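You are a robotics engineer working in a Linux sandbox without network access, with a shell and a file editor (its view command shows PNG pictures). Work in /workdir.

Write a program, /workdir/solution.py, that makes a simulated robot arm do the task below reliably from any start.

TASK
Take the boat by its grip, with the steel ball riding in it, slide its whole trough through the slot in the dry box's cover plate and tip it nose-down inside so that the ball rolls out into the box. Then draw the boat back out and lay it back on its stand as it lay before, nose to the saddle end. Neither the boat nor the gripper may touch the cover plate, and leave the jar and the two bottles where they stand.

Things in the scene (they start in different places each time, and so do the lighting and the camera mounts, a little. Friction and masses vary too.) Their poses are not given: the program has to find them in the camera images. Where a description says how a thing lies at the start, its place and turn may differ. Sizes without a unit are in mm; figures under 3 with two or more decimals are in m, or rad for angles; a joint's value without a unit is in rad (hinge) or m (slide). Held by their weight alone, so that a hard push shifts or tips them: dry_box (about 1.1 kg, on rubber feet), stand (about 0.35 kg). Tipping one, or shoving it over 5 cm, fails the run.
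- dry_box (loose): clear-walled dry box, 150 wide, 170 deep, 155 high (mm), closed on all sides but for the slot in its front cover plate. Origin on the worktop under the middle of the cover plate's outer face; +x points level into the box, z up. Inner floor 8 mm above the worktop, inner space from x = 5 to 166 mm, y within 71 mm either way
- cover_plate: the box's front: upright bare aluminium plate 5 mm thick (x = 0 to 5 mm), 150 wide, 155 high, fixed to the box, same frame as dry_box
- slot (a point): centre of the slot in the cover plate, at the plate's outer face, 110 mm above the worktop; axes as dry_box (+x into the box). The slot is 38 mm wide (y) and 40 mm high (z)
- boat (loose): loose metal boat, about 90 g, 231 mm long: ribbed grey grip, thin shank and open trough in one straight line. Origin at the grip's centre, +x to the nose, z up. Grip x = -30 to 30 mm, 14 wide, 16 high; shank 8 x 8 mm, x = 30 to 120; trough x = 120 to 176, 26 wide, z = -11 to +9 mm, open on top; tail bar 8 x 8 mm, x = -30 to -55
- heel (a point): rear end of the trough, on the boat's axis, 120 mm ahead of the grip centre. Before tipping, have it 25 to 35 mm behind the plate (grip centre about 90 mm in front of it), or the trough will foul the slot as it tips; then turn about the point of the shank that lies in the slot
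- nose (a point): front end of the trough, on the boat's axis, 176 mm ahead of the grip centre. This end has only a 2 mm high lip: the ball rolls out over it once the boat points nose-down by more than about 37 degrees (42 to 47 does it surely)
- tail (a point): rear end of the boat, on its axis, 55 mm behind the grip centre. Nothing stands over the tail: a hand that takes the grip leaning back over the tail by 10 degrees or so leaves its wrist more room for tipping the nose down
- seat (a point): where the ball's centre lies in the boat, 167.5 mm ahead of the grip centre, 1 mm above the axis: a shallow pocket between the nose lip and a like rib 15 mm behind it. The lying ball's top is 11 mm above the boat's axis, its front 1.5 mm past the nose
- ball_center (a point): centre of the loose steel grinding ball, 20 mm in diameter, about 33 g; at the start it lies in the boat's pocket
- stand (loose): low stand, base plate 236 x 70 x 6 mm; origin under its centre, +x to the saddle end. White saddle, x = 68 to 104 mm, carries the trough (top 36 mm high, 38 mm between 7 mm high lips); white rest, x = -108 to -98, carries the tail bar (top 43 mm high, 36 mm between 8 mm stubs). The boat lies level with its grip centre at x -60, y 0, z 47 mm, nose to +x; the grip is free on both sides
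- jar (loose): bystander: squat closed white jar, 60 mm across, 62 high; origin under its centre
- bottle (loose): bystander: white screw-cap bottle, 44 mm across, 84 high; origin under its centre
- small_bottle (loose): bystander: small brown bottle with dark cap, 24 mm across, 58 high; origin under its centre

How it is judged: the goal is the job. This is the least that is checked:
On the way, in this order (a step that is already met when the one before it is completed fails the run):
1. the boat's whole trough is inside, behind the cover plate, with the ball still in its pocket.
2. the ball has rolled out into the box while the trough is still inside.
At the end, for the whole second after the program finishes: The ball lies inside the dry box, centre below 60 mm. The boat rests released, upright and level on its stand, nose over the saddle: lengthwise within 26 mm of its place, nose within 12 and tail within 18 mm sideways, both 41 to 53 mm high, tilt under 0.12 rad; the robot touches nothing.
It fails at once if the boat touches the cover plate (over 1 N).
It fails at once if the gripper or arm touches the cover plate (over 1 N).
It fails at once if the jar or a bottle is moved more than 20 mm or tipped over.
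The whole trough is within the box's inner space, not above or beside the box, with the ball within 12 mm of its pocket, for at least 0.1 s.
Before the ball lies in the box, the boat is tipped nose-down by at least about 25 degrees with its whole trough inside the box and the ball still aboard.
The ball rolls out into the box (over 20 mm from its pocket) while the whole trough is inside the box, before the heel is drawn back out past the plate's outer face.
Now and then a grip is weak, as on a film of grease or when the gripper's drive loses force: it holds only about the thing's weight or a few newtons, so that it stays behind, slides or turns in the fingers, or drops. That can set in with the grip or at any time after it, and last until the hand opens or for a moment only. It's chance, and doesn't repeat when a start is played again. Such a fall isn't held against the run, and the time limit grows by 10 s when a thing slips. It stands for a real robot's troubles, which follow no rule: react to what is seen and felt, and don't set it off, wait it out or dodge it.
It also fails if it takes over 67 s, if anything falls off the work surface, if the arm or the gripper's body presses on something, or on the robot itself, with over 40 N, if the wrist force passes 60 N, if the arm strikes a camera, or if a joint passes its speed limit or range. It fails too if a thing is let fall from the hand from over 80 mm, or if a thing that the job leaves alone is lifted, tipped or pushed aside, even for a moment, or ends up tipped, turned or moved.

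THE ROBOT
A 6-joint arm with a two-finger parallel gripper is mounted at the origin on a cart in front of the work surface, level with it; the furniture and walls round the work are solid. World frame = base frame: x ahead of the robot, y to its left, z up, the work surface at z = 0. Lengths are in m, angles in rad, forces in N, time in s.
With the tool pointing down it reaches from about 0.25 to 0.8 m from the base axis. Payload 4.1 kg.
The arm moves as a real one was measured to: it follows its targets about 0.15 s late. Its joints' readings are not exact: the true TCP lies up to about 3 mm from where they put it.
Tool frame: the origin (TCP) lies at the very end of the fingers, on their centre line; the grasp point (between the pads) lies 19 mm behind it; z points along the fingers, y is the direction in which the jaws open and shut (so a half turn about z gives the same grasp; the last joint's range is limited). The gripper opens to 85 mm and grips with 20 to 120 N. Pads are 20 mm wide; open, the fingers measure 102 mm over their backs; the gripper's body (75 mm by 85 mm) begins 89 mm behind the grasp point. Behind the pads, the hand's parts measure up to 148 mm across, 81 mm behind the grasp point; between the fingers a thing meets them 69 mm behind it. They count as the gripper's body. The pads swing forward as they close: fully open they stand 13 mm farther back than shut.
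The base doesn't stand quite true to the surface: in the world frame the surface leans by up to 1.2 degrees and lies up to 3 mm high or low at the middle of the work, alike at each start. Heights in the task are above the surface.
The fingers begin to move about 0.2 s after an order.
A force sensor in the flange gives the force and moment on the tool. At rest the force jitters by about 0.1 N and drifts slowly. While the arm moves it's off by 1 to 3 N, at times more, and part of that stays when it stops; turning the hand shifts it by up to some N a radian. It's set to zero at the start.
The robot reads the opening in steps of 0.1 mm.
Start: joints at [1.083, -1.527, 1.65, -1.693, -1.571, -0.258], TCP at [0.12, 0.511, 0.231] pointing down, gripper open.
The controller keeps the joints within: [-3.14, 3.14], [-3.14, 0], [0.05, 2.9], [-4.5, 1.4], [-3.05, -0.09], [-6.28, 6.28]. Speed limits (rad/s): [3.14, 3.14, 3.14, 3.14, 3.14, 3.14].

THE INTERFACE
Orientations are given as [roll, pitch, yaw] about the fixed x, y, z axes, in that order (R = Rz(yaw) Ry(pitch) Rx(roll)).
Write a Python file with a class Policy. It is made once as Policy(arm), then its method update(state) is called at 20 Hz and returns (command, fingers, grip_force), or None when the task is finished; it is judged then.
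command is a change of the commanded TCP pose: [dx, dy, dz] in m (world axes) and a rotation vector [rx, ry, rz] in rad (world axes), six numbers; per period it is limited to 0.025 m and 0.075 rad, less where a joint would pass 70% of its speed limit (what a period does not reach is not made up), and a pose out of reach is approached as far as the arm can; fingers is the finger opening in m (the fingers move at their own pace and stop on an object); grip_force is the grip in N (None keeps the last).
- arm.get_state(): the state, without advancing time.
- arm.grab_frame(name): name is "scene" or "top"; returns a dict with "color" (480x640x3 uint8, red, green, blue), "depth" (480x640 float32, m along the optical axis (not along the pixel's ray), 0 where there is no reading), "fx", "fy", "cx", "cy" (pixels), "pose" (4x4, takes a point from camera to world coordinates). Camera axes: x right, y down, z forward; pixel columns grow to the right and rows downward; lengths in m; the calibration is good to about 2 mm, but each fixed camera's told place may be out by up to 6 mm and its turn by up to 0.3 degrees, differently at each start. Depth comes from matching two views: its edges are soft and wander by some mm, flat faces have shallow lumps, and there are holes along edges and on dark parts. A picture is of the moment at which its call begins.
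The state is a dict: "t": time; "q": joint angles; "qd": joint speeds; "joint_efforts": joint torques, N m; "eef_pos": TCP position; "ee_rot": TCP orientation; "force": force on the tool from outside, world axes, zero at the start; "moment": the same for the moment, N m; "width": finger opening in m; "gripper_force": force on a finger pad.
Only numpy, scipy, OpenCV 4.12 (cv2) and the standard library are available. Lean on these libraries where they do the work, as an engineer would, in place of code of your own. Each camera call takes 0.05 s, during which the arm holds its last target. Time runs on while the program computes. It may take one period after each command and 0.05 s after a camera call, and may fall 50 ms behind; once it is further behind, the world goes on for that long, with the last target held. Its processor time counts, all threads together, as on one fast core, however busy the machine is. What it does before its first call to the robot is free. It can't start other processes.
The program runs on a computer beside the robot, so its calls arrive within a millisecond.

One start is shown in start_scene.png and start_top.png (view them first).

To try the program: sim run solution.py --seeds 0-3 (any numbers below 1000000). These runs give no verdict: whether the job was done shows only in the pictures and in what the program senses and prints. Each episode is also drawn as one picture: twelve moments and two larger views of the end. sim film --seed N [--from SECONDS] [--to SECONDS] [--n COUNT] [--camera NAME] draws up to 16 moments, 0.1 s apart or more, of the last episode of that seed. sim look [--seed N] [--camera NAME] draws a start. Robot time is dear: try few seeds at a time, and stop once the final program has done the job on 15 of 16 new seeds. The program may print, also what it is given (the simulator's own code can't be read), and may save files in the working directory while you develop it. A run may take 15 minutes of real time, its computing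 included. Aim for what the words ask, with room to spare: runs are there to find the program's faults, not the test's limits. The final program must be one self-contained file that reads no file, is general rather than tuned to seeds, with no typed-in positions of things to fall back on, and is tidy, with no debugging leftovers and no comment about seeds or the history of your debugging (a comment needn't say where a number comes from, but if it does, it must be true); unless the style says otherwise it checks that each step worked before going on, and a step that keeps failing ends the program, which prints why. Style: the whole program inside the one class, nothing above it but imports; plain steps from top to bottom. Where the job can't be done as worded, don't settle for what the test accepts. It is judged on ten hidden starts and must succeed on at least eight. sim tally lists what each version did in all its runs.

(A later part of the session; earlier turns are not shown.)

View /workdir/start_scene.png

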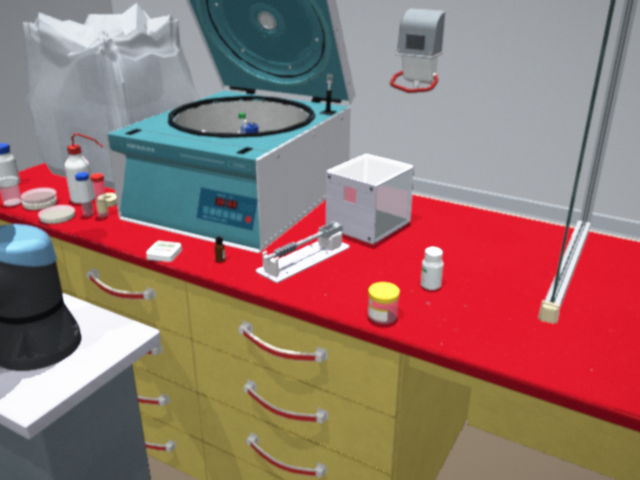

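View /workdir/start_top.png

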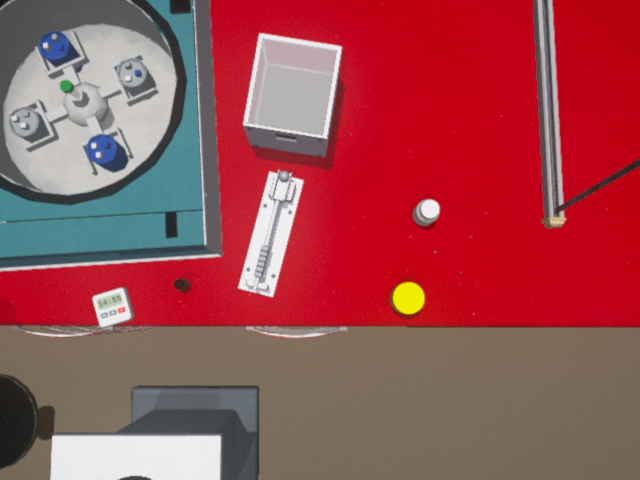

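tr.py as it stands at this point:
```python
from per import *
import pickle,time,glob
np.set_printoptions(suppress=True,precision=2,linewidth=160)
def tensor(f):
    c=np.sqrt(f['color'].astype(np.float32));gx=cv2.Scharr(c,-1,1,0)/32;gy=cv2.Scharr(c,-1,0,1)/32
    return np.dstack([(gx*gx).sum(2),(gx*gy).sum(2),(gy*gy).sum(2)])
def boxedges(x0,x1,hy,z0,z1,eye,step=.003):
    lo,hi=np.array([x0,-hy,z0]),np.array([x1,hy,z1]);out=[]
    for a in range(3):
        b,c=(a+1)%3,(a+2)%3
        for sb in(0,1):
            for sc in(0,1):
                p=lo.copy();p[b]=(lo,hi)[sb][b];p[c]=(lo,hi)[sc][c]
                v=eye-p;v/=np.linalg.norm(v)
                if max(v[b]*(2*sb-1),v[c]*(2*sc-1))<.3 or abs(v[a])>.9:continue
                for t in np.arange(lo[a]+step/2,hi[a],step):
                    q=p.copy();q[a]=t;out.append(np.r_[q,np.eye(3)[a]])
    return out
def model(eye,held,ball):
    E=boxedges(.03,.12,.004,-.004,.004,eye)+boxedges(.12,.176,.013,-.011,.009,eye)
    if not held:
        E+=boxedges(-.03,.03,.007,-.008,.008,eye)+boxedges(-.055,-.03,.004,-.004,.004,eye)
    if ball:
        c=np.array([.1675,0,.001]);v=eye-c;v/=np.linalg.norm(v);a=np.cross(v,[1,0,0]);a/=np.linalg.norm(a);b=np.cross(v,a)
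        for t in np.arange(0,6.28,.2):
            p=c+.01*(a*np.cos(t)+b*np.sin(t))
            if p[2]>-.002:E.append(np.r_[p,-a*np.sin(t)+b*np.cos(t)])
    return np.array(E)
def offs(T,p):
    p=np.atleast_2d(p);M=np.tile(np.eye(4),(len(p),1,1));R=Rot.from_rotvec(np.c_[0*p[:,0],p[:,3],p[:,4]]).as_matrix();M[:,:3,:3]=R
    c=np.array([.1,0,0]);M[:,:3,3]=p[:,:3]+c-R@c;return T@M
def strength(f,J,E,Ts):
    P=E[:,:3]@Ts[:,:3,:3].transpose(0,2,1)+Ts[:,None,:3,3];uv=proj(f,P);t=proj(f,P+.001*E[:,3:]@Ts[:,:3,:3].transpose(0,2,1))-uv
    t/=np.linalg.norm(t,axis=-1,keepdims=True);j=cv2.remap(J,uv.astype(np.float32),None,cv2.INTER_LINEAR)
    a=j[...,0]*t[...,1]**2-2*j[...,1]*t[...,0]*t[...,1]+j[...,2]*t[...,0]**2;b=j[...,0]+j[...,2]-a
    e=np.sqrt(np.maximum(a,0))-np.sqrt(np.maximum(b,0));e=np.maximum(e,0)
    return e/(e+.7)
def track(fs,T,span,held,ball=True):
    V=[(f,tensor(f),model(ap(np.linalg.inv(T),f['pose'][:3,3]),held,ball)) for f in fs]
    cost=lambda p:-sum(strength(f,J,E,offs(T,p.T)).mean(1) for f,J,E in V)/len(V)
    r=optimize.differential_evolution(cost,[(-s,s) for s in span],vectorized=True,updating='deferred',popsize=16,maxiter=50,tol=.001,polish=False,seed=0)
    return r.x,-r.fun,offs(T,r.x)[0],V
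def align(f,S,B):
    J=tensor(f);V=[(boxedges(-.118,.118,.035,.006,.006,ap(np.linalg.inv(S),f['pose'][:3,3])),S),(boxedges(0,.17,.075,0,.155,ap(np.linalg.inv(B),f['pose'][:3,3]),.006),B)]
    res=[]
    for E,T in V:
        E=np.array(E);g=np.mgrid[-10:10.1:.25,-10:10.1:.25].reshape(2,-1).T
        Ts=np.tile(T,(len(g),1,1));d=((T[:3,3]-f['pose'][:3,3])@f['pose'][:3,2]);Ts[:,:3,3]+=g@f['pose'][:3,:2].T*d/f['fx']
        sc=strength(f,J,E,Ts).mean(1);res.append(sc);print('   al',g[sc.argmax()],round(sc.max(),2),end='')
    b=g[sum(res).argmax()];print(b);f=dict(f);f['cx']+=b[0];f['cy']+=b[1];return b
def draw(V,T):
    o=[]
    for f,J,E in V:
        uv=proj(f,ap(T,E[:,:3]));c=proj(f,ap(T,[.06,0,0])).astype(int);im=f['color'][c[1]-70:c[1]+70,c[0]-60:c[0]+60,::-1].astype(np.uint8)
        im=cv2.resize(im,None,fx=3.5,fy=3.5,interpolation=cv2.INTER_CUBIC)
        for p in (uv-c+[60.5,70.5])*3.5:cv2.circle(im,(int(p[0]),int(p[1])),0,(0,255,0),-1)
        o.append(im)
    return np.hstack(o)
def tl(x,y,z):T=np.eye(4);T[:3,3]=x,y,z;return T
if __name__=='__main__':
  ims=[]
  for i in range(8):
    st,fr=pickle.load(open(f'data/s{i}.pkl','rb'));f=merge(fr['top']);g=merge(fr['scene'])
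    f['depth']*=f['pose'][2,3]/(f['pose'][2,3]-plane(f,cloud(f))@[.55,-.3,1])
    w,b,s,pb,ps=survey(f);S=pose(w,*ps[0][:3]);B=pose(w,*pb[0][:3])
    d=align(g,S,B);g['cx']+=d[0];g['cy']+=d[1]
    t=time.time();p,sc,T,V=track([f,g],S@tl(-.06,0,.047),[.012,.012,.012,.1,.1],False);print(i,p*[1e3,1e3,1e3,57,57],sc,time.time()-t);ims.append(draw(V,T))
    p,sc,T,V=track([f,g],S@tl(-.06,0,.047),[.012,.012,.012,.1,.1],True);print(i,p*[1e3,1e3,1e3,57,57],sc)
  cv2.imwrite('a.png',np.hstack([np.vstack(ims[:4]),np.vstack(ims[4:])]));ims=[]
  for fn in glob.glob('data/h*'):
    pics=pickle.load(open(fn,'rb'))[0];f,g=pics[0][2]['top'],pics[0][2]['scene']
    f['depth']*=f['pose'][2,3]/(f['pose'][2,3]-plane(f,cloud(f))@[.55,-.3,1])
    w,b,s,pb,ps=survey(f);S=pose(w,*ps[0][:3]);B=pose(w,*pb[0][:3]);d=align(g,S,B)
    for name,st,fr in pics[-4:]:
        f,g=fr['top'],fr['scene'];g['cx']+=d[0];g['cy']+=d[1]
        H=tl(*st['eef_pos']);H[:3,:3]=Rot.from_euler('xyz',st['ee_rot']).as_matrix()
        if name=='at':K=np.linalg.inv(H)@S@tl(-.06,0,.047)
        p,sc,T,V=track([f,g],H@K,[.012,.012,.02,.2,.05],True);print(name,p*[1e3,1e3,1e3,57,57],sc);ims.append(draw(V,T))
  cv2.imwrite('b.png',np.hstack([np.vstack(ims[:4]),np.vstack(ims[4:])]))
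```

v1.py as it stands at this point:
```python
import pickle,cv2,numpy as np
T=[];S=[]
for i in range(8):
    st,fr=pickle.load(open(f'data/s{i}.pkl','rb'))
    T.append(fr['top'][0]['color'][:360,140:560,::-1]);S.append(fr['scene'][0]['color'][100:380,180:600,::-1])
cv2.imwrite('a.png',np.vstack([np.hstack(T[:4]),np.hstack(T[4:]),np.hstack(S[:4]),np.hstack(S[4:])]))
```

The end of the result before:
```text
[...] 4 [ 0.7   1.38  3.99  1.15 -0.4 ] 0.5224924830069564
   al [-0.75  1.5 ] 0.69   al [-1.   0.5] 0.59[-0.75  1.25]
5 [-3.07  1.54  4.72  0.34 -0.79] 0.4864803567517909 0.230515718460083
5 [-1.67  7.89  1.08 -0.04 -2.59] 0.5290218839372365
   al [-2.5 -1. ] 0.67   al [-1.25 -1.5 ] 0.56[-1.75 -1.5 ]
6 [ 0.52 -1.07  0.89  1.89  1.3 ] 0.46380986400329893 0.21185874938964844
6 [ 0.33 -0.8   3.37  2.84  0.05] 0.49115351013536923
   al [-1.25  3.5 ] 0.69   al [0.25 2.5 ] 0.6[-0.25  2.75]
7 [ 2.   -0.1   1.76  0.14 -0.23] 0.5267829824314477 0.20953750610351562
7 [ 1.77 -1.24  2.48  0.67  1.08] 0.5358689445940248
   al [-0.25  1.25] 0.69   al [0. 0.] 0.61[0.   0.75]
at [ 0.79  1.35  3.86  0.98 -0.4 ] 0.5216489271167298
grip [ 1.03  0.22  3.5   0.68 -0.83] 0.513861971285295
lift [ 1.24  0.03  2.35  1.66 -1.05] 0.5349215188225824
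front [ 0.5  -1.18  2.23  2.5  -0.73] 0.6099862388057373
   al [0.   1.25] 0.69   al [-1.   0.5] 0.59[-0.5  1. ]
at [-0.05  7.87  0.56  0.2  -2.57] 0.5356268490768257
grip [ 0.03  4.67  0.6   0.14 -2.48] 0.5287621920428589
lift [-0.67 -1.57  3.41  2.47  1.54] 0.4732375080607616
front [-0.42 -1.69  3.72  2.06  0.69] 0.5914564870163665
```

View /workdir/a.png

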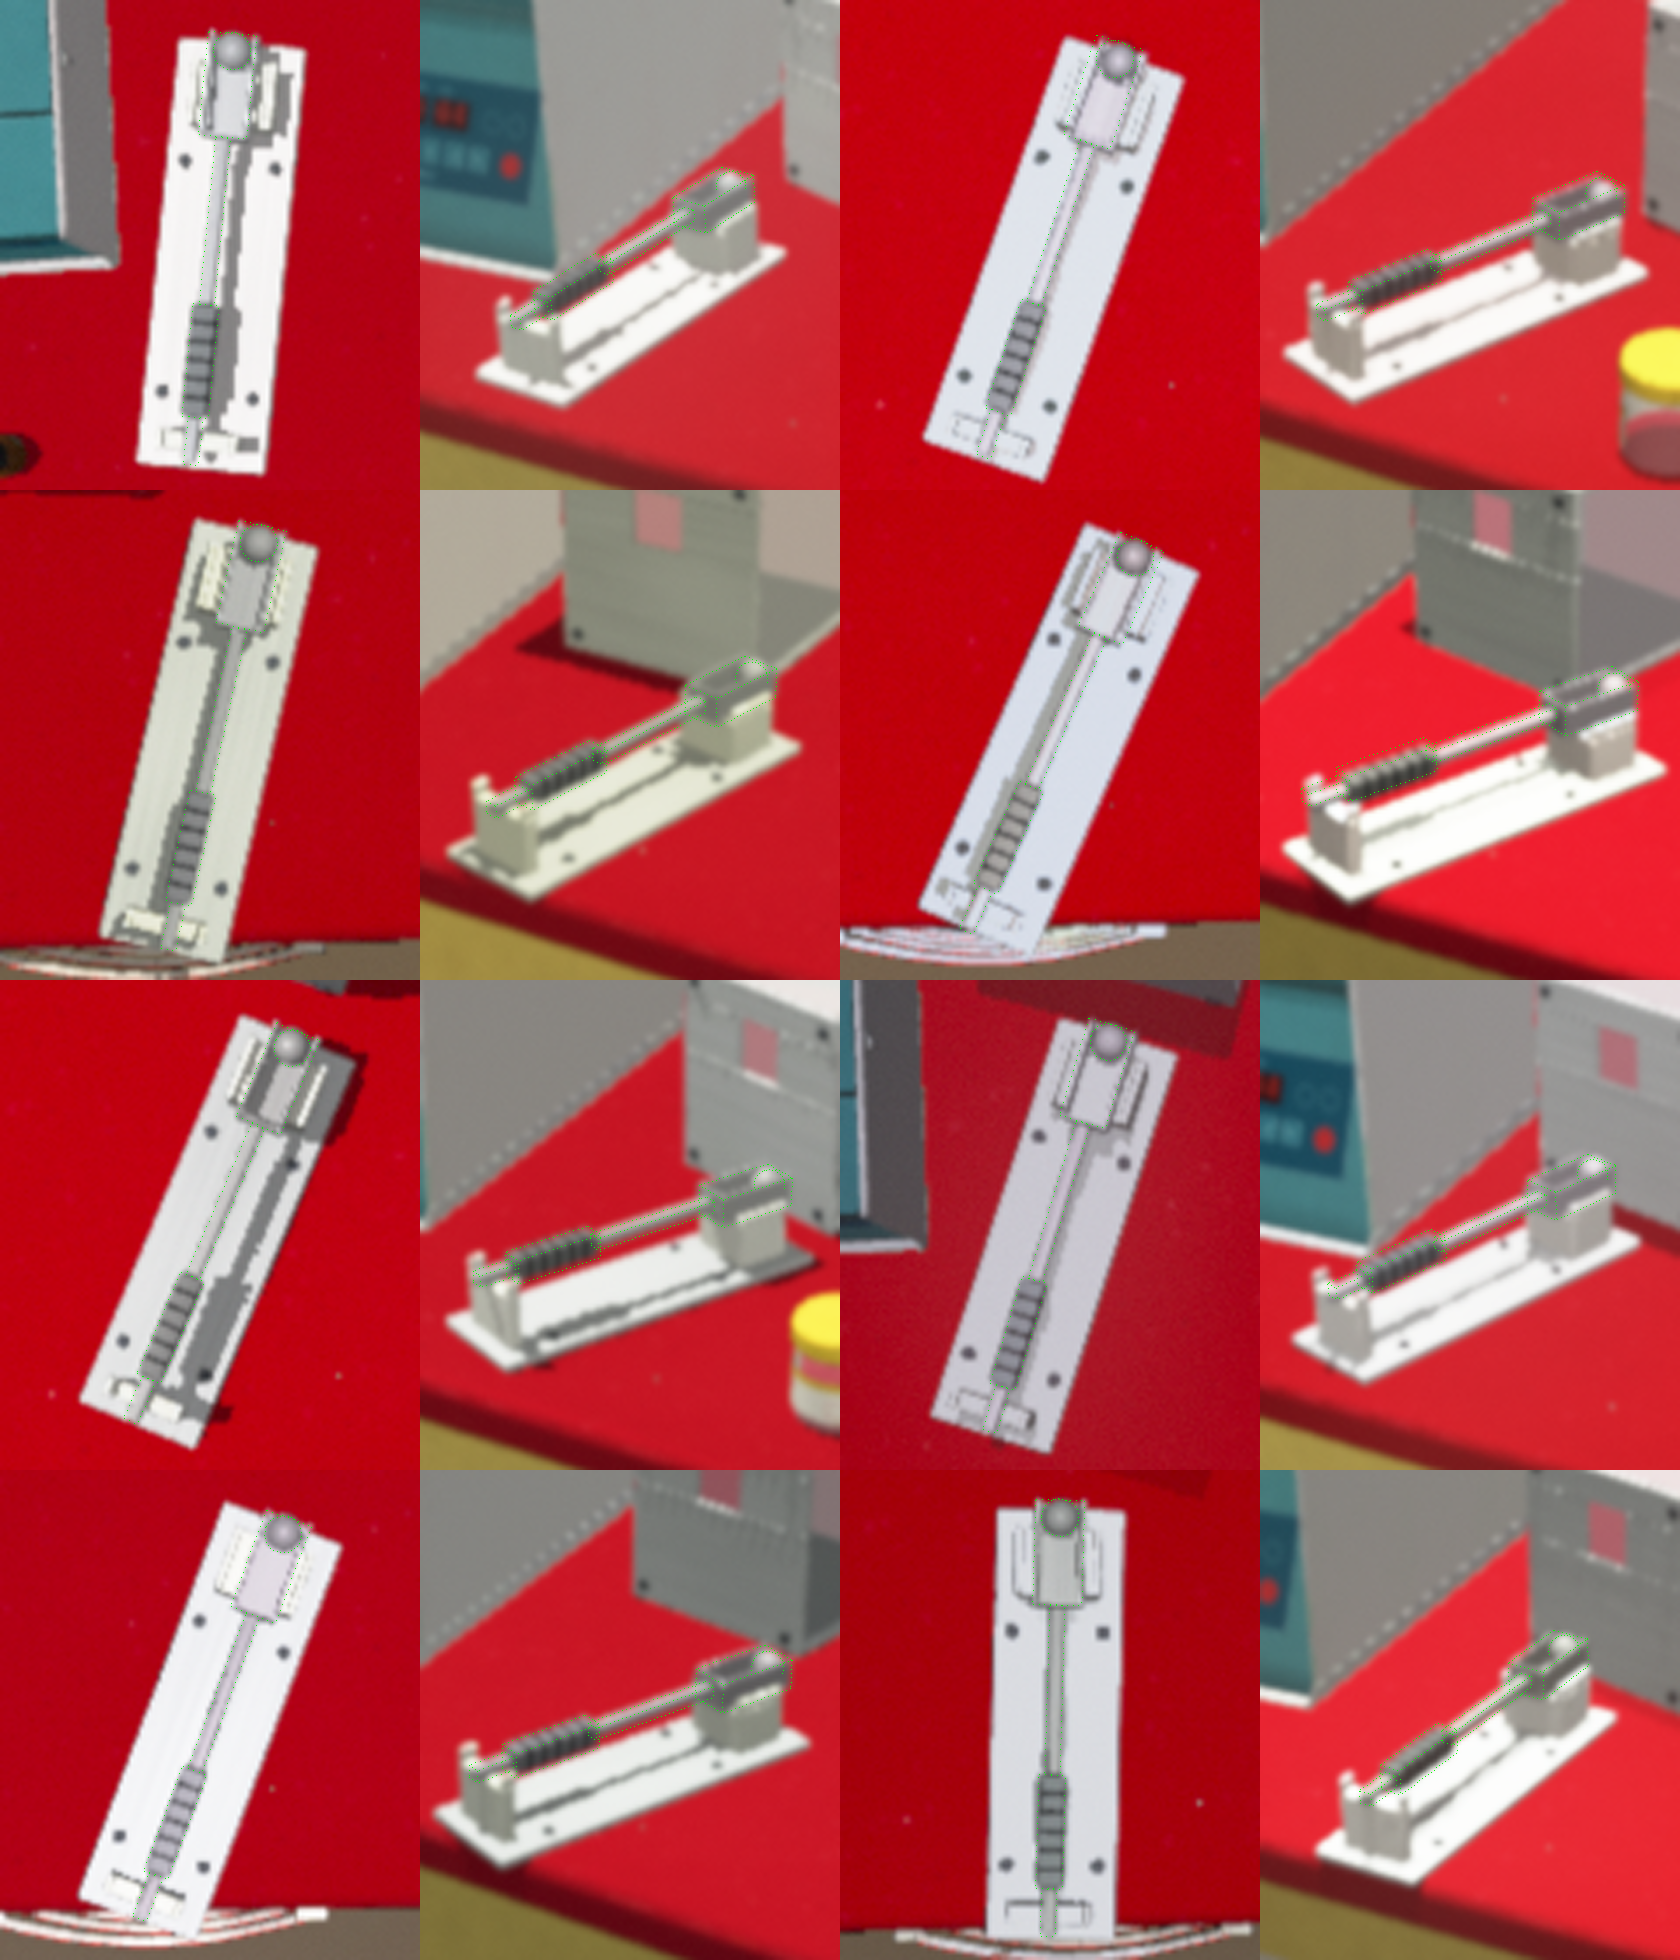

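```bash
cd /workdir; python3 - <<'E'
s=open('tr.py').read()
s=s.replace("if max(v[b]*(2*sb-1),v[c]*(2*sc-1))<.3 or abs(v[a])>.9:continue","if v[b]*(2*sb-1)*v[c]*(2*sc-1)>0 or abs(v[a])>.9:continue")
s=s.replace("E=boxedges(.03,.12,.004,-.004,.004,eye)+boxedges(.12,.176,.013,-.011,.009,eye)","E=[e for e in boxedges(.03,.12,.004,-.004,.004,eye) if e[3] and e[0]<.11]+[e for e in boxedges(.12,.176,.013,-.011,.009,eye) if e[0]<.175 or not e[4]]")
s=s.replace("boxedges(-.055,-.03,.004,-.004,.004,eye)","boxedges(-.055,-.03,.004,-.004,.004,eye)").replace("if p[2]>-.002:","if abs(v[2])>.8 or p[2]>.007:")
open('tr.py','w').write(s)
E
OMP_NUM_THREADS=1 python3 tr.py
```

View /workdir/b.png

```text
   al [-0.25  1.5 ] 0.59   al [1.25 0.5 ] 0.62[0.25 1.  ]
0 [-0.09  2.04  1.8  -0.55 -0.2 ] 0.5118425206752699 0.17078518867492676
0 [-1.01 -2.32  5.73  1.77  0.86] 0.5839002565208893
   al [4. 1.] 0.61   al [3.75 0.  ] 0.6[3.75 0.5 ]
1 [ 0.05 -1.72  3.   -0.39  1.2 ] 0.4639916915803213 0.18306803703308105
1 [ 0.34 -1.99  3.29  0.18  2.21] 0.4915147068009895
   al [-3.25  2.25] 0.61   al [-2.5   0.75] 0.61[-2.25  1.75]
2 [-0.91  0.02  0.43  0.47 -0.35] 0.5252077910166401 0.1817150115966797
2 [-1.18  0.04  1.52  2.46 -0.5 ] 0.5233626374751567
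   al [-3.5   0.75] 0.65   al [-3.   -0.25] 0.65[-3.    0.25]
3 [-0.22 -1.9   0.3   0.52  0.06] 0.5518645213792878 0.17706680297851562
3 [-0.   -2.04  1.02  1.62  0.26] 0.5718011382203869
   al [0.   0.75] 0.64   al [-0.25 -0.5 ] 0.66[-0.25  0.25]
4 [ 1.4   2.35  0.68 -0.29  1.37] 0.5364378826362525 0.16840600967407227
4 [-1.14  0.98  2.11 -2.05 -1.57] 0.5649288003923025
   al [-0.75  1.25] 0.65   al [-1.25 -0.25] 0.62[-0.5   0.75]
5 [-4.07  1.88  2.66 -0.32 -0.43] 0.522278963926954 0.15346622467041016
5 [-1.07  8.32 -1.25 -1.98 -2.42] 0.580271896387679
   al [-2.5 -1.5] 0.62   al [-1.25 -2.  ] 0.57[-2.25 -1.75]
6 [ 0.84  0.57  1.98 -0.1   1.76] 0.49638541736453673 0.15539264678955078
6 [-0.93 -5.41  6.02  1.28  3.76] 0.5123555301936392
   al [-1.5   3.25] 0.63   al [0. 2.] 0.63[-0.25  2.25]
7 [ 0.42 -0.18  2.67 -0.21 -0.02] 0.5641753561904317 0.14480853080749512
7 [ 0.85 -1.25  3.43  0.75  1.2 ] 0.58112711770874
   al [0.   0.75] 0.64   al [-0.25 -0.5 ] 0.66[-0.25  0.5 ]
at [-0.62 -2.11  4.62  0.65  2.09] 0.5642314622910025
grip [-0.38 -3.98  4.98  0.85  2.42] 0.563191180452691
lift [-0.02 -4.11  2.76  2.07  2.65] 0.5750306125015775
front [ 1.23 -1.54  0.84  1.16 -0.25] 0.6572144646871019
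   al [-0.25  1.  ] 0.65   al [-1.25 -0.25] 0.62[-0.25  0.75]
at [ 0.56  8.2  -1.   -1.57 -2.36] 0.5725538851687756
grip [-0.04  4.65 -0.51 -2.3  -2.58] 0.5652337956870968
lift [-0.99  0.98  0.81  0.32 -0.36] 0.48004267484986435
front [-0.6  -0.93  2.56  1.08  0.55] 0.6173538659484463
```

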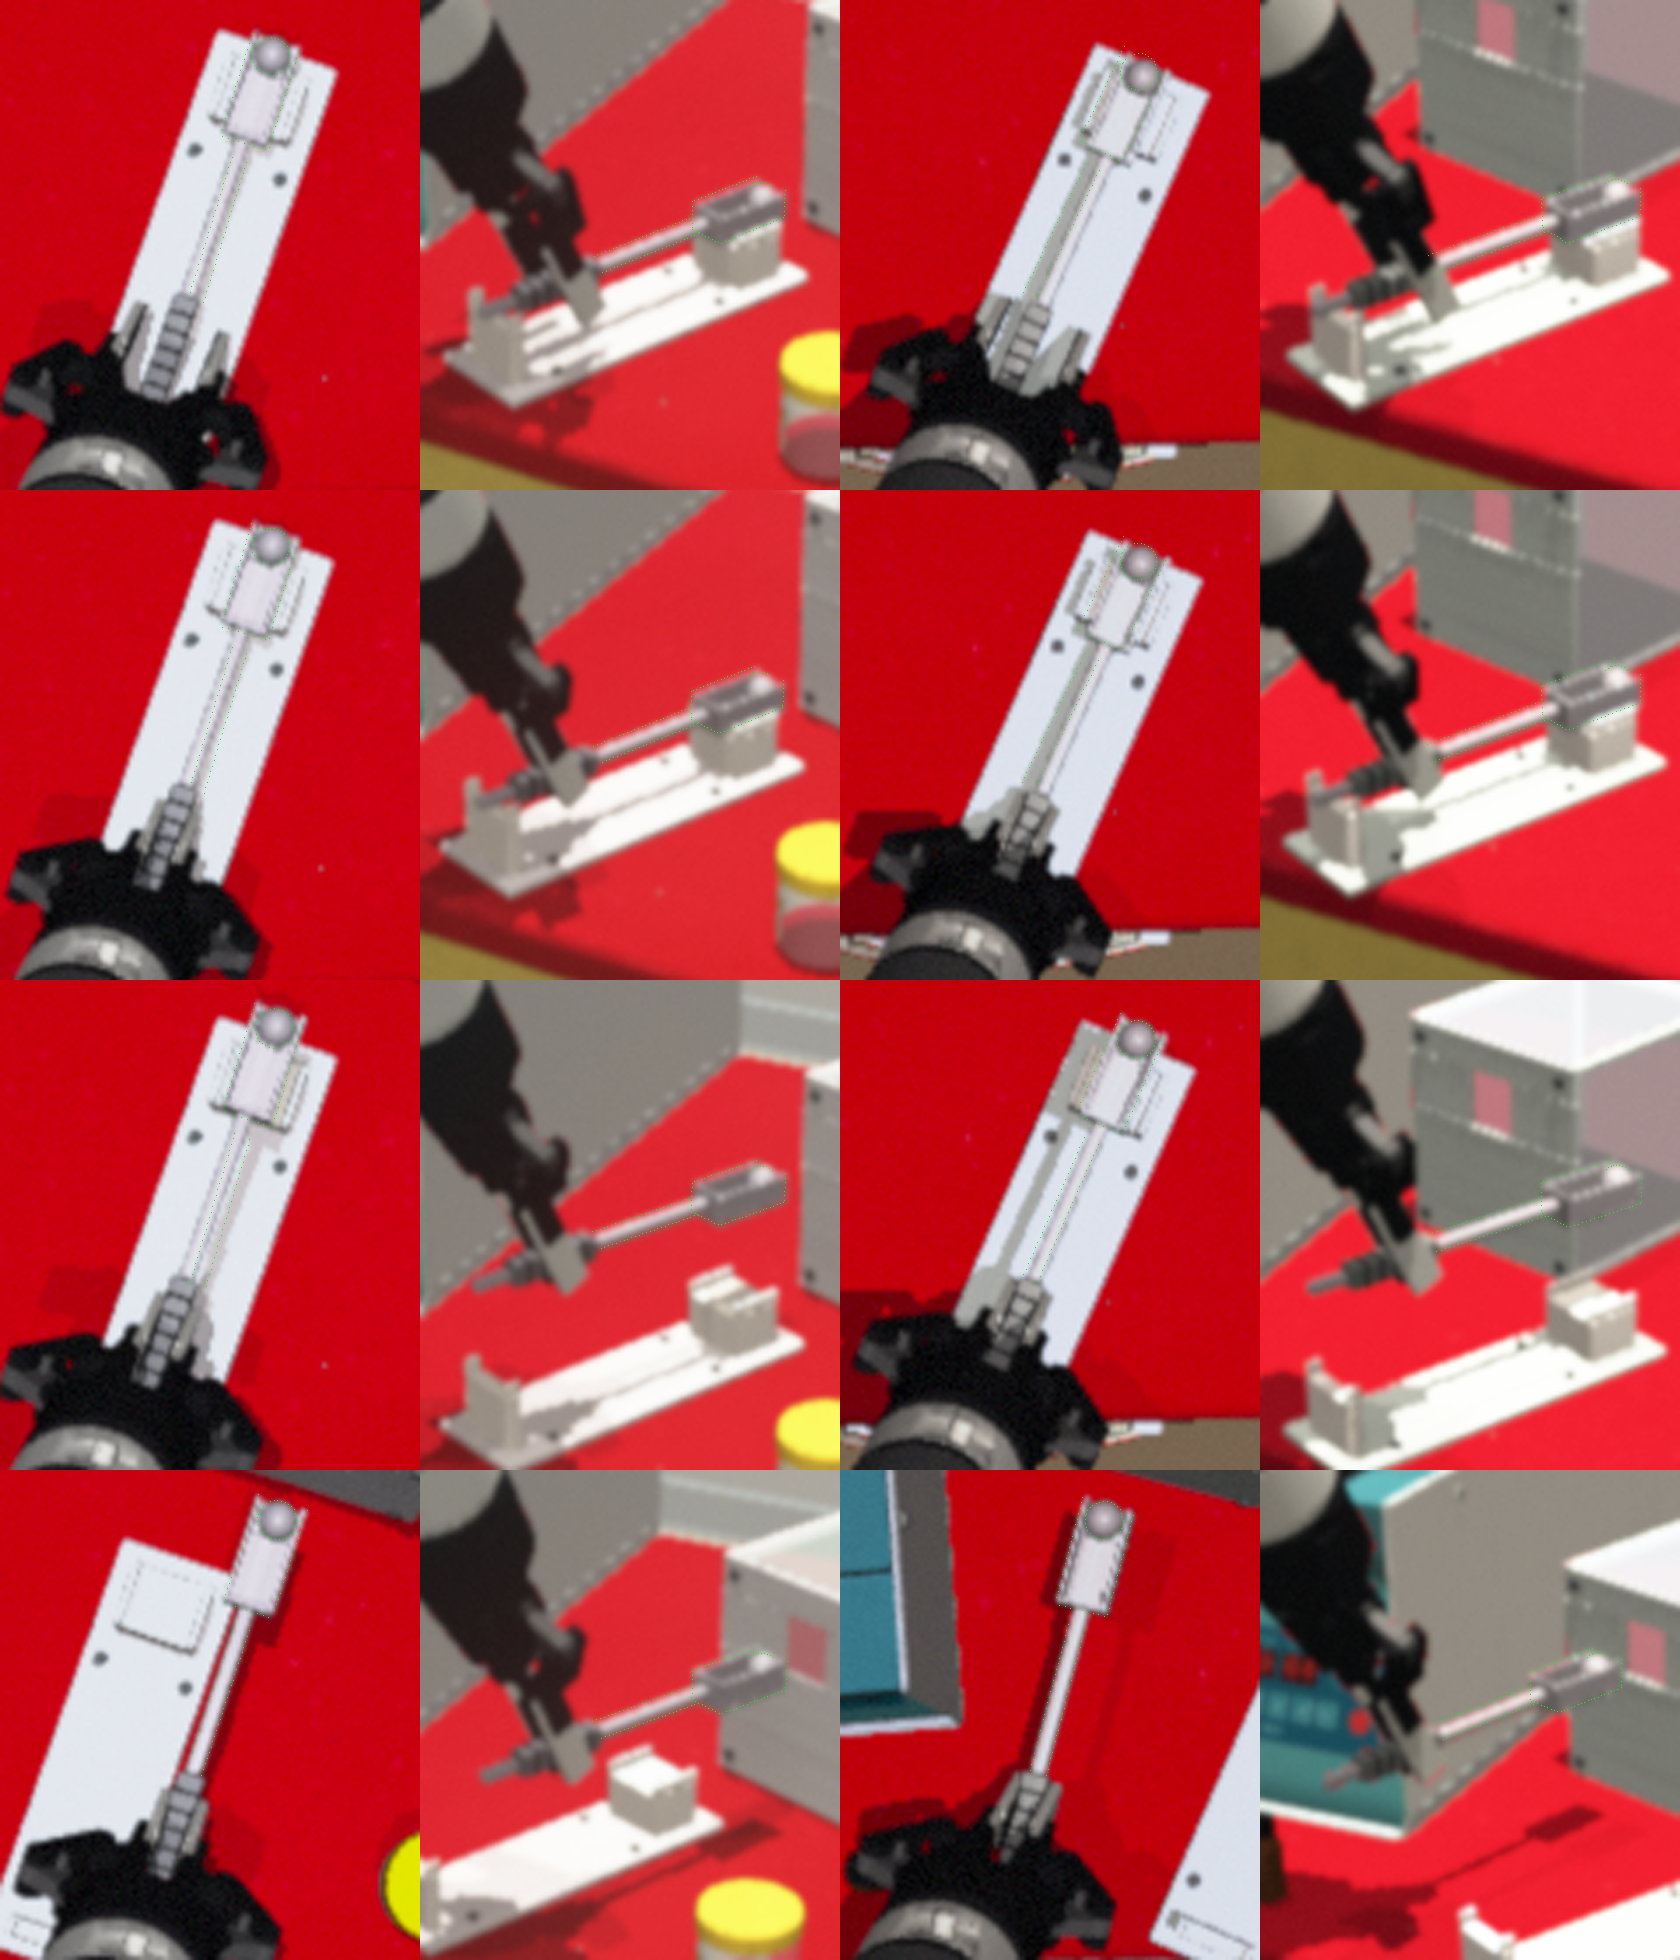

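```bash
cd /workdir; cat > solution.py <<'E'
import cv2
import numpy as np
from scipy import ndimage, optimize
from scipy.spatial.transform import Rotation


class Policy:
    PERIOD = 0.05
    LEAN = np.radians(25)
    TIP = np.radians(45)
    HOLD_X = 0.010
    GRIP_FORCE = 80.0
    OPEN = 0.036
    SLOT = (0.0025, 0.0, 0.110)
    ON_STAND = (-0.060, 0.0, 0.047)
    SEAT = (0.1675, 0.0, 0.001)
    GRIP = (-0.030, 0.030, 0.007, -0.008, 0.008)
    SHANK = (0.030, 0.120, 0.004, -0.004, 0.004)
    TROUGH = (0.120, 0.176, 0.013, -0.011, 0.009)
    TAIL = (-0.055, -0.030, 0.004, -0.004, 0.004)
    BASE_PLATE = (-0.118, 0.118, 0.035, 0.0, 0.006)
    BOX = (0.0, 0.170, 0.075, 0.0, 0.155)
    FINGERTIPS = (-0.010, 0.010, 0.007, -0.025, 0.0)
    HAND = np.array([[0, 0, -0.015, 0.025], [0, 0, -0.060, 0.040], [0, 0.052, -0.100, 0.022],
                     [0, -0.052, -0.100, 0.022], [0, 0, -0.140, 0.048], [0, 0, -0.200, 0.048],
                     [0, 0, -0.270, 0.060]])

    def __init__(self, arm):
        self.arm = arm
        self.fingers = 0.0
        self.shift = np.zeros(3)
        self.scene_shift = np.zeros(3)
        self.program = self.steps()

    def update(self, state):
        self.state = state
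        try:
            return next(self.program, None)
        except RuntimeError as why:
            print("Stopped:", why)
            return None

    def steps(self):
        self.target = self.tcp()
        self.survey()
        yield from self.sight_hand()
        self.plan_entry()
        yield from self.take()
        yield from self.carry()
        yield from self.pour()
        yield from self.put_back()

    def survey(self):
        top, scene = self.look(3)
        self.start_views = top, scene
        lean, level = self.worktop(top)
        scene_lean, scene_level = self.worktop(scene)
        middle = top["pose"][:3, 3]
        height = middle[2] - lean @ middle[:2] - level
        self.lean = (lean + scene_lean) / 2
        self.level = (scene_lean @ middle[:2] + scene_level) / 2 - self.lean @ middle[:2]
        top["depth"] *= (middle[2] - self.lean @ middle[:2] - self.level) / height
        points = self.cloud(top)
        above = points[..., 2] - points[..., :2] @ self.lean - self.level
        lid = ndimage.binary_opening(abs(above - self.BOX[4]) < 0.02, iterations=2)
        pale = (top["color"][..., 1] > 0.7 * top["color"][..., 0]) & (above > -0.015) & (above < 0.07)
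        pale = ndimage.binary_fill_holes(ndimage.binary_closing(pale, iterations=2))
        pale = ndimage.binary_opening(pale, iterations=4)
        box = self.find_rectangle(points, lid, self.BOX, "dry box")
        stand = self.find_rectangle(points, pale, self.BASE_PLATE, "stand")
        self.box = self.fit_rectangle(top, box, self.BOX, "dry box")
        self.stand = self.fit_rectangle(top, stand, self.BASE_PLATE, "stand")

        edges = []
        for pose, part in ((self.box, self.BOX), (self.stand, self.BASE_PLATE)):
            edges.append(self.apply(pose, self.outline(part, self.eye(scene, pose), 0.006)))
        moved, score = self.fit([(scene, np.vstack(edges))], np.eye(4), [0.02, 0.02, 0.02, 0, 0])
        self.scene_shift = -moved[:3, 3]
        scene["pose"][:3, 3] += self.scene_shift
        self.note("scene", self.scene_shift * 1e3, score)

        points = points[::3, ::3][above[::3, ::3] > 0.03]
        for pose, part in ((self.box, self.BOX), (self.stand, self.BASE_PLATE)):
            x, y, z = self.apply(np.linalg.inv(pose), points).T
            own = (x > part[0] - 0.02) & (x < part[1] + 0.02) & (abs(y) < part[2] + 0.015) & (z < part[4] + 0.06)
            points = points[~own]
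        self.obstacles = points[np.linalg.norm(points[:, :2] - self.stand[:2, 3], axis=1) < 0.35]

        nominal = self.stand @ self.pose(self.ON_STAND)
        self.home, score = self.fit_boat((top, scene), nominal, [0.008, 0.008, 0, 0, 0.05], False)
        self.note("boat", self.show(nominal, self.home), score)

    def sight_hand(self):
        top = self.start_views[0]
        busy = ndimage.binary_opening(~self.is_worktop(top))
        room = ndimage.distance_transform_edt(~busy)
        places = [(x, y) for x in np.arange(-0.06, 0.09, 0.02) for y in np.arange(-0.15, 0.16, 0.015)]
        for x, y in sorted(places, key=lambda p: np.hypot(p[0] + 0.05, p[1])):
            spot = self.stand @ self.pose((x, y, 0.13)) @ self.hand_on_boat(0, np.radians(35))
            u, v = self.project(top, spot[:3, 3]).astype(int)
            if room[v, u] > 16 and self.clearance([spot]) > 0.025:
                break
        else:
            raise RuntimeError("no free patch of worktop to show the hand over")
        yield from self.swing(spot)
        yield from self.settle()
        top = self.look(2)[0]
        tcp = self.tcp()
        level = self.pose(tcp[:3, 3])
        edges = self.outline(self.FINGERTIPS, self.eye(top, tcp), 0.001)
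        edges = edges[edges[:, 0, 2] > self.FINGERTIPS[3]]
        seen, score = self.fit([(top, self.apply(np.linalg.inv(level) @ tcp, edges))], level, [0.018, 0.018, 0, 0, 0])
        self.shift = seen[:3, 3] - tcp[:3, 3]
        self.target = self.pose(self.shift) @ self.target
        self.note("hand", self.shift * 1e3, score, x, y)

    def plan_entry(self):
        self.hold = self.hand_on_boat(self.HOLD_X, self.LEAN)
        best = -np.inf
        for skew in np.radians(sorted(np.arange(-20, 21, 2), key=abs)):
            mouth = self.box @ self.pose(self.SLOT, yaw=skew)
            pivot = 0.090 - self.TROUGH[2] * abs(np.tan(skew))
            way = [mouth @ self.pose((-x, 0, 0)) for x in np.linspace(0.203, pivot, 6)]
            way += [mouth @ self.pose(pitch=a) @ self.pose((-pivot, 0, 0)) for a in (self.TIP / 2, self.TIP)]
            room = self.clearance([boat @ self.hold for boat in way])
            if room > best:
                best, self.mouth, self.pivot, self.skew = room, mouth, pivot, skew
            if room > 0.010:
                break
        self.note("entry", np.degrees(self.skew), best * 1e3, "grasp room", self.clearance([self.home @ self.hold]) * 1e3)

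    def take(self):
        self.fingers = self.OPEN
        grasp = self.home @ self.hold
        yield from self.move(self.pose((0, 0, 0.08)) @ grasp, 0.15)
        yield from self.move(grasp, 0.08)
        yield from self.settle()
        self.note("at")
        self.fingers = 0.0
        yield from self.wait(0.7)
        self.note("closed")
        yield from self.move(self.pose((0, 0, 0.015)) @ grasp, 0.03)
        yield from self.inspect("low")

    def inspect(self, name):
        yield from self.settle()
        guess = self.tcp() @ np.linalg.inv(self.hold)
        seen, score = self.fit_boat(self.look(1), guess, [0.012, 0.003, 0.012, 0.2, 0.012], True)
        self.note(name, self.show(guess, seen), score)

    def carry(self):
        yield from self.move(self.home @ self.pose((-0.005, 0, 0.063)) @ self.hold, 0.08)
        yield from self.move(self.mouth @ self.pose((-0.203, 0, 0)) @ self.hold, 0.1)
        yield from self.inspect("front")

    def pour(self):
        def tipped(angle):
            return self.mouth @ self.pose(pitch=angle) @ self.pose((-self.pivot, 0, 0)) @ self.hold
        yield from self.move(tipped(0), 0.07)
        yield from self.inspect("in")
        yield from self.follow(lambda u: tipped(u * self.TIP), 2.0)
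        yield from self.wait(0.5)
        yield from self.inspect("tipped")
        yield from self.follow(lambda u: tipped((1 - u) * self.TIP), 1.8)
        yield from self.inspect("level")
        yield from self.move(self.mouth @ self.pose((-0.203, 0, 0)) @ self.hold, 0.08)
        yield from self.inspect("out")

    def put_back(self):
        grasp = self.home @ self.hold
        yield from self.move(self.home @ self.pose((-0.005, 0, 0.063)) @ self.hold, 0.1)
        yield from self.move(self.pose((0, 0, 0.015)) @ grasp, 0.08)
        yield from self.inspect("low2")
        yield from self.move(grasp, 0.02)
        yield from self.settle()
        self.note("down")
        self.fingers = self.OPEN
        yield from self.wait(0.6)
        yield from self.move(self.pose((-0.04, 0, 0.12)) @ grasp, 0.1)
        yield from self.settle()
        seen, score = self.fit_boat(self.look(1), self.home, [0.012, 0.012, 0, 0, 0.1], False)
        self.note("end", self.show(self.home, seen), score)

    def note(self, *a):
        pass

    def show(self, a, b):
        d = np.linalg.inv(a) @ b
        return np.r_[(self.apply(d, [0.15, 0, 0]) - [0.15, 0, 0]) * 1e3, Rotation.from_matrix(d[:3, :3]).as_rotvec(degrees=True)[1:]]

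    # ---- motion

    def tcp(self):
        pose = self.pose(self.state["eef_pos"] + self.shift)
        pose[:3, :3] = Rotation.from_euler("xyz", self.state["ee_rot"]).as_matrix()
        return pose

    def command(self, pose):
        change = np.r_[pose[:3, 3] - self.target[:3, 3], self.turn(self.target, pose)]
        self.target = pose
        return change, self.fingers, self.GRIP_FORCE

    def follow(self, path, duration):
        for u in np.linspace(0, 1, int(np.ceil(duration / self.PERIOD)) + 1)[1:]:
            yield self.command(path(u ** 3 * (10 - 15 * u + 6 * u * u)))

    def move(self, goal, speed):
        start = self.target
        duration = max(np.linalg.norm(goal[:3, 3] - start[:3, 3]) / speed,
                       np.linalg.norm(self.turn(start, goal)) / 0.4, 0.4)
        yield from self.follow(lambda u: self.between(start, goal, u), duration)

    def swing(self, goal):
        start = self.target
        ends = np.array([[np.arctan2(y, x), np.hypot(x, y), z] for x, y, z in (start[:3, 3], goal[:3, 3])])

        def path(u):
            angle, radius, z = ends[0] + (ends[1] - ends[0]) * u
            tuck = np.sin(np.pi * u) ** 0.8 if 0 < u < 1 else 0.0
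            radius, z = radius + (0.37 - radius) * tuck, z + (0.32 - z) * tuck
            pose = self.between(start, goal, u)
            pose[:3, 3] = radius * np.cos(angle), radius * np.sin(angle), z
            return pose
        yield from self.follow(path, 4.5)

    def wait(self, duration):
        for _ in range(round(duration / self.PERIOD)):
            yield self.command(self.target)

    def settle(self):
        yield from self.wait(0.3)

    def clearance(self, hands):
        centres = np.vstack([self.apply(hand, self.HAND[:, :3]) for hand in hands])
        gap = centres[:, None] - self.obstacles
        gap[..., 2] = np.maximum(gap[..., 2], 0)
        return (np.linalg.norm(gap, axis=2).min(axis=1, initial=1.0) - np.tile(self.HAND[:, 3], len(hands))).min()

    # ---- seeing

    def look(self, count):
        views = []
        for name in ("top", "scene"):
            frames = [self.arm.grab_frame(name) for _ in range(count)]
            view = dict(frames[0], pose=np.array(frames[0]["pose"]))
            depths = np.array([f["depth"] for f in frames])
            view["depth"] = depths.sum(axis=0) / np.maximum((depths > 0).sum(axis=0), 1).astype(np.float32)
            view["color"] = np.mean([f["color"] for f in frames], axis=0, dtype=np.float32)
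            root = cv2.sqrt(view["color"])
            gx, gy = cv2.Scharr(root, -1, 1, 0, scale=1 / 32), cv2.Scharr(root, -1, 0, 1, scale=1 / 32)
            view["tensor"] = cv2.merge([cv2.transform(g, np.ones((1, 3))) for g in (gx * gx, gx * gy, gy * gy)])
            views.append(view)
        views[1]["pose"][:3, 3] += self.scene_shift
        return views

    def cloud(self, view):
        v, u = np.indices(view["depth"].shape)
        depth = np.where(view["depth"] > 0, view["depth"], np.nan)
        rays = np.dstack([(u - view["cx"]) / view["fx"], (v - view["cy"]) / view["fy"], np.ones(u.shape)])
        return self.apply(view["pose"], rays * depth[..., None])

    def project(self, view, points):
        local = self.apply(np.linalg.inv(view["pose"]), points)
        return local[..., :2] / local[..., 2:] * [view["fx"], view["fy"]] + [view["cx"], view["cy"]]

    def eye(self, view, pose):
        return self.apply(np.linalg.inv(pose), view["pose"][:3, 3])

    def is_worktop(self, view):
        return view["color"][..., 0] > 1.6 * view["color"][..., 1] + 5

    def worktop(self, view):
        points = self.cloud(view)
        mask = ndimage.binary_erosion(self.is_worktop(view) & (abs(points[..., 2]) < 0.03), iterations=3)
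        points = points[mask][::11]
        if len(points) < 200:
            raise RuntimeError("the worktop is not in view")
        plane = optimize.least_squares(lambda p: points[:, :2] @ p[:2] + p[2] - points[:, 2], np.zeros(3),
                                       loss="soft_l1", f_scale=0.003).x
        return plane[:2], plane[2]

    def on_worktop(self, x, y, yaw):
        tilt = self.pose((x, y, self.lean @ (x, y) + self.level))
        tilt[:3, :3] = Rotation.from_rotvec([self.lean[1], -self.lean[0], 0]).as_matrix()
        return tilt @ self.pose(yaw=yaw)

    def find_rectangle(self, points, mask, part, name):
        labels, _ = ndimage.label(mask)
        found = []
        for label in np.flatnonzero(np.bincount(labels.ravel())[1:] > 1000) + 1:
            blob = points[(labels == label) & np.isfinite(points[..., 0])][:, :2]
            (x, y), sides, yaw = cv2.minAreaRect(blob.astype(np.float32))
            yaw = np.radians((yaw + (90 if sides[0] < sides[1] else 0) + 90) % 180 - 90)
            misfit = max(abs(max(sides) - part[1] + part[0]), abs(min(sides) - 2 * part[2]))
            back = (part[0] + part[1]) / 2
            found.append((misfit, x - back * np.cos(yaw), y - back * np.sin(yaw), yaw))
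        if not found or min(found)[0] > 0.03:
            raise RuntimeError(f"cannot find the {name}")
        return min(found)[1:]

    def fit_rectangle(self, view, guess, part, name):
        x0, x1, half, _, z = part
        corners = np.array([[x0, -half, z], [x1, -half, z], [x1, half, z], [x0, half, z]])
        along = np.linspace(0.06, 0.94, 30)[:, None]
        rim = np.vstack([a + (b - a) * along for a, b in zip(corners, np.roll(corners, -1, axis=0))])
        outward = np.repeat([[0, -1, 0], [1, 0, 0], [0, 1, 0], [-1, 0, 0]], len(along), axis=0)

        def pixels(p, grow=0.0):
            return self.project(view, self.apply(self.on_worktop(*p[:3]), rim + outward * (np.r_[p[3:], 0] + grow)))

        p = np.r_[guess, 0, 0]
        for reach in (6, 3, 2):
            normal = pixels(p, 0.001) - pixels(p)
            normal /= np.linalg.norm(normal, axis=1, keepdims=True)
            probes = pixels(p)[:, None] + np.arange(-reach, reach, 0.1)[:, None] * normal[:, None]
            green = ndimage.map_coordinates(view["color"][..., 1], [probes[..., 1], probes[..., 0]], order=1)
            slope = ndimage.gaussian_filter1d(green, 5, axis=1, order=1, mode="nearest")
            edge = probes[np.arange(len(rim)), slope.argmin(axis=1)]
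            result = optimize.least_squares(lambda q: ((pixels(q) - edge) * normal).sum(axis=1), p,
                                            loss="cauchy", f_scale=0.4, x_scale=0.001)
            p = result.x
        self.note(name, p * [1e3, 1e3, 57.3, 1e3, 1e3], np.mean(abs(result.fun) < 0.6))
        if np.mean(abs(result.fun) < 0.6) < 0.6 or abs(p[3:]).max() > 0.003:
            raise RuntimeError(f"the edges of the {name} do not fit its shape")
        return self.on_worktop(*p[:3])

    def outline(self, part, eye, spacing):
        bounds = np.array([[part[0], -part[2], part[3]], [part[1], part[2], part[4]]])
        edges = []
        for a, b, c in ((0, 1, 2), (1, 2, 0), (2, 0, 1)):
            for side_b, side_c in np.ndindex(2, 2):
                point = bounds[0].copy()
                point[b], point[c] = bounds[side_b, b], bounds[side_c, c]
                sight = (eye - point) / np.linalg.norm(eye - point)
                if sight[b] * (side_b - 0.5) * sight[c] * (side_c - 0.5) < 0 and abs(sight[a]) < 0.9:
                    for point[a] in np.arange(bounds[0, a] + spacing / 2, bounds[1, a], spacing):
                        edges.append([point.copy(), point + 0.001 * np.eye(3)[a]])
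        return np.array(edges)

    def ball_outline(self, eye, centre):
        sight = (eye - centre) / np.linalg.norm(eye - centre)
        across = np.cross(sight, (1, 0, 0))
        across /= np.linalg.norm(across)
        angles = (np.arange(0, 2 * np.pi, 0.2)[:, None] + [0, 0.02])[..., None]
        return centre + 0.010 * (across * np.cos(angles) + np.cross(sight, across) * np.sin(angles))

    def fit_boat(self, views, guess, spans, held):
        models = []
        for view in views:
            eye = self.eye(view, guess)
            shank, trough = self.outline(self.SHANK, eye, 0.003), self.outline(self.TROUGH, eye, 0.003)
            edges = [shank[(shank[:, 0, 0] > 0.03) & (shank[:, 0, 0] < 0.11)],
                     trough[trough[:, 0, 0] < self.TROUGH[1]]]
            if view is views[0]:
                edges.append(self.ball_outline(eye, self.SEAT))
            if not held:
                edges += [self.outline(self.GRIP, eye, 0.002), self.outline(self.TAIL, eye, 0.003)]
            models.append((view, np.vstack(edges)))
        return self.fit(models, guess, spans, (0.1, 0, 0))

    def edge_score(self, view, edges):
        pixels = self.project(view, edges).astype(np.float32)
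        tx, ty = np.moveaxis(pixels[:, :, 1] - pixels[:, :, 0], -1, 0)
        xx, xy, yy = cv2.split(cv2.remap(view["tensor"], pixels[:, :, 0].copy(), None, cv2.INTER_LINEAR))
        across = (xx * ty * ty - 2 * xy * tx * ty + yy * tx * tx) / (tx * tx + ty * ty + 1e-12)
        contrast = np.maximum(np.sqrt(abs(across)) - np.sqrt(abs(xx + yy - across)), 0)
        return (contrast / (contrast + 0.7)).mean(axis=1)

    def fit(self, models, guess, spans, centre=(0, 0, 0)):
        free = np.flatnonzero(spans)

        def poses(values):
            p = np.zeros((values.shape[1], 5))
            p[:, free] = values.T
            change = np.tile(np.eye(4), (len(p), 1, 1))
            change[:, :3, :3] = Rotation.from_euler("yz", p[:, 3:]).as_matrix()
            change[:, :3, 3] = p[:, :3] + centre - change[:, :3, :3] @ centre
            return guess @ change

        def cost(values):
            tried = poses(values)
            scores = []
            for view, edges in models:
                moved = edges.reshape(-1, 3) @ tried[:, :3, :3].transpose(0, 2, 1) + tried[:, None, :3, 3]
                scores.append(self.edge_score(view, moved.reshape(len(tried), -1, 2, 3)))
            return -np.mean(scores, axis=0)

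        result = optimize.differential_evolution(cost, [(-spans[i], spans[i]) for i in free], popsize=80 // len(free),
                                                 maxiter=45, tol=0.001, polish=False, vectorized=True,
                                                 updating="deferred", rng=0)
        return poses(result.x[:, None])[0], -result.fun

    # ---- geometry

    def hand_on_boat(self, x, lean):
        down = np.diag([1.0, -1.0, -1.0, 1.0])
        return self.pose((x, 0, 0), pitch=-lean) @ down @ self.pose((0, 0, 0.019))

    def between(self, start, goal, u):
        pose = self.pose(start[:3, 3] + (goal[:3, 3] - start[:3, 3]) * u)
        pose[:3, :3] = Rotation.from_rotvec(self.turn(start, goal) * u).as_matrix() @ start[:3, :3]
        return pose

    @staticmethod
    def turn(start, goal):
        return Rotation.from_matrix(goal[:3, :3] @ start[:3, :3].T).as_rotvec()

    @staticmethod
    def pose(place=(0, 0, 0), pitch=0.0, yaw=0.0):
        pose = np.eye(4)
        pose[:3, :3] = Rotation.from_euler("yz", (pitch, yaw)).as_matrix()
        pose[:3, 3] = place
        return pose

    @staticmethod
    def apply(pose, points):
        points = np.asarray(points, float)
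        return (points.reshape(-1, 3) @ pose[:3, :3].T + pose[:3, 3]).reshape(points.shape)
E
cat > harness.txt <<'E'

import pickle, sys
Base=Policy
class Policy(Base):
    def __init__(s,arm):
        np.set_printoptions(suppress=True,precision=2,linewidth=200)
        s.L=[];s.P=[];s.N=[];s.name=None;Base.__init__(s,arm)
    def note(s,*a):
        st=s.state;s.N.append((st['t'],a))
        print('%.1f'%st['t'],*[round(float(x),2) if isinstance(x,(float,np.floating)) else x for x in a],'| w %.1f g %.0f'%(st['width']*1e3,st['gripper_force']))
    def look(s,n):
        v=Base.look(s,n)
        if s.name is None:s.name='/workdir/data/r%.5f'%v[0]['pose'][0,3];print(s.name)
        k=len(s.P);s.P.append(k)
        pickle.dump((s.state,[{a:(b.round().astype(np.uint8) if a=='color' else b) for a,b in x.items() if a!='tensor'} for x in v],{a:b for a,b in vars(s).items() if isinstance(b,(np.ndarray,float,bool))}),open(s.name+'_%02d.pkl'%k,'wb'))
        return v
    def update(s,st):
        s.L.append((st,getattr(s,'target',None)))
        r=Base.update(s,st)
        if s.name and (r is None or len(s.L)%5==0):
            A=np.array([np.r_[x['t'],x['force'],x['moment'],x['width'],x['gripper_force'],x['eef_pos'],x['ee_rot'],x['q']] for x,T in s.L[-5:]])
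            with open(s.name+'_log.txt','a' if len(s.L)>5 else 'w') as f:np.savetxt(f,A,'%.5f')
        if r is None:pickle.dump((s.L,s.N),open(s.name+'_L.pkl','wb'))
        return r
E
cat > go.sh <<'E'
cat solution.py harness.txt > dev.py; sim run dev.py --seeds $1
E
cat > off.py <<'E'
import pickle,numpy as np,time
from solution import Policy
np.set_printoptions(suppress=True,precision=2,linewidth=200)
class A:
    def __init__(s,fr):s.fr=fr;s.k=0
    def grab_frame(s,n):s.k+=1;return s.fr[n][s.k%4]
for i in range(8):
    st,fr=pickle.load(open(f'data/s{i}.pkl','rb'));p=Policy(A(fr));p.note=print;p.state=st;t=time.time();p.target=p.tcp();p.survey();p.plan_entry();next(p.sight_hand());print(time.time()-t)
E
OMP_NUM_THREADS=1 python3 off.py
```

```text
dry box [ 698.34 -266.69  -21.1     0.69    0.22] 1.0
stand [ 499.56 -213.95   -5.12    0.76    0.5 ] 0.8916666666666667
scene [ 9.05  6.36 -4.  ] 0.6335576176643372
boat [-0.74  2.64 -0.    0.    0.19] 0.5072176456451416
entry 14.0 13.28455216246463 grasp room 40.88372893051906
0.3371555805206299
dry box [ 624.95 -257.95   -2.2     0.16    0.02] 1.0
stand [ 463.65 -330.23  -14.04   -0.05    0.19] 0.875
scene [-6.11  6.29  1.79] 0.6282021403312683
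boat [ 0.4  -0.26 -0.   -0.    1.09] 0.4651637077331543
entry 0.0 28.15660231159717 grasp room 125.30613290693637
0.2566385269165039
dry box [ 668.24 -307.55  -19.51    0.76    0.28] 1.0
stand [ 510.06 -304.38  -24.28    0.8     0.5 ] 0.8833333333333333
scene [ 4.33 -4.44  0.97] 0.643294632434845
boat [-0.82 -0.54  0.   -0.   -0.73] 0.5351209044456482
entry 0.0 14.316175985054691 grasp room 56.65862182459922
0.2813889980316162
dry box [ 678.6  -281.15   -9.49    0.64    0.44] 1.0
stand [ 459.71 -341.57  -21.19    2.09    0.47] 0.7166666666666667
scene [ 2.7  -6.87 -1.93] 0.6640369296073914
boat [ 3.47 -2.01  0.   -0.   -0.04] 0.5537173748016357
entry 0.0 11.373903616787619 grasp room 109.66356828043605
0.30910682678222656
dry box [ 639.46 -407.33  -19.86   -0.02   -0.  ] 1.0
stand [ 488.27 -306.45  -21.08    0.09    0.26] 0.8916666666666667
scene [ 0.5  -0.65 -0.95] 0.6741583347320557
boat [ 0.95  3.68 -0.    0.    1.4 ] 0.5399742126464844
entry 0.0 101.83805580814015 grasp room 73.46107344991628
0.2934129238128662
dry box [ 628.29 -258.1   -15.73    0.28   -0.17] 1.0
stand [ 459.28 -341.57  -24.68   -0.04    0.32] 0.8833333333333333
scene [-0.19 -2.25 -1.35] 0.6587710976600647
boat [-2.85  1.69 -0.    0.   -0.52] 0.5181166529655457
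entry 10.0 12.019887217725532 grasp room 108.23884232050595
0.2753567695617676
dry box [ 647.97 -255.45  -13.55    0.37   -0.02] 1.0
stand [ 498.25 -230.75  -16.2     0.42    0.21] 0.8833333333333333
scene [-2.46 -5.1  -2.72] 0.6120697259902954
boat [0.72 2.64 0.   0.   1.85] 0.509577214717865
entry 12.000000000000002 12.711989610771482 grasp room 38.25326672116852
0.2753622531890869
dry box [ 632.23 -299.6   -16.53    0.56    0.39] 1.0
stand [ 468.09 -292.46   -2.16    1.75    0.23] 0.8166666666666667
scene [4.84 0.38 1.04] 0.6504754424095154
boat [ 0.33  0.38 -0.    0.    0.13] 0.58040452003479
entry 0.0 23.684187245838256 grasp room 105.97935424518845
0.27257871627807617
```

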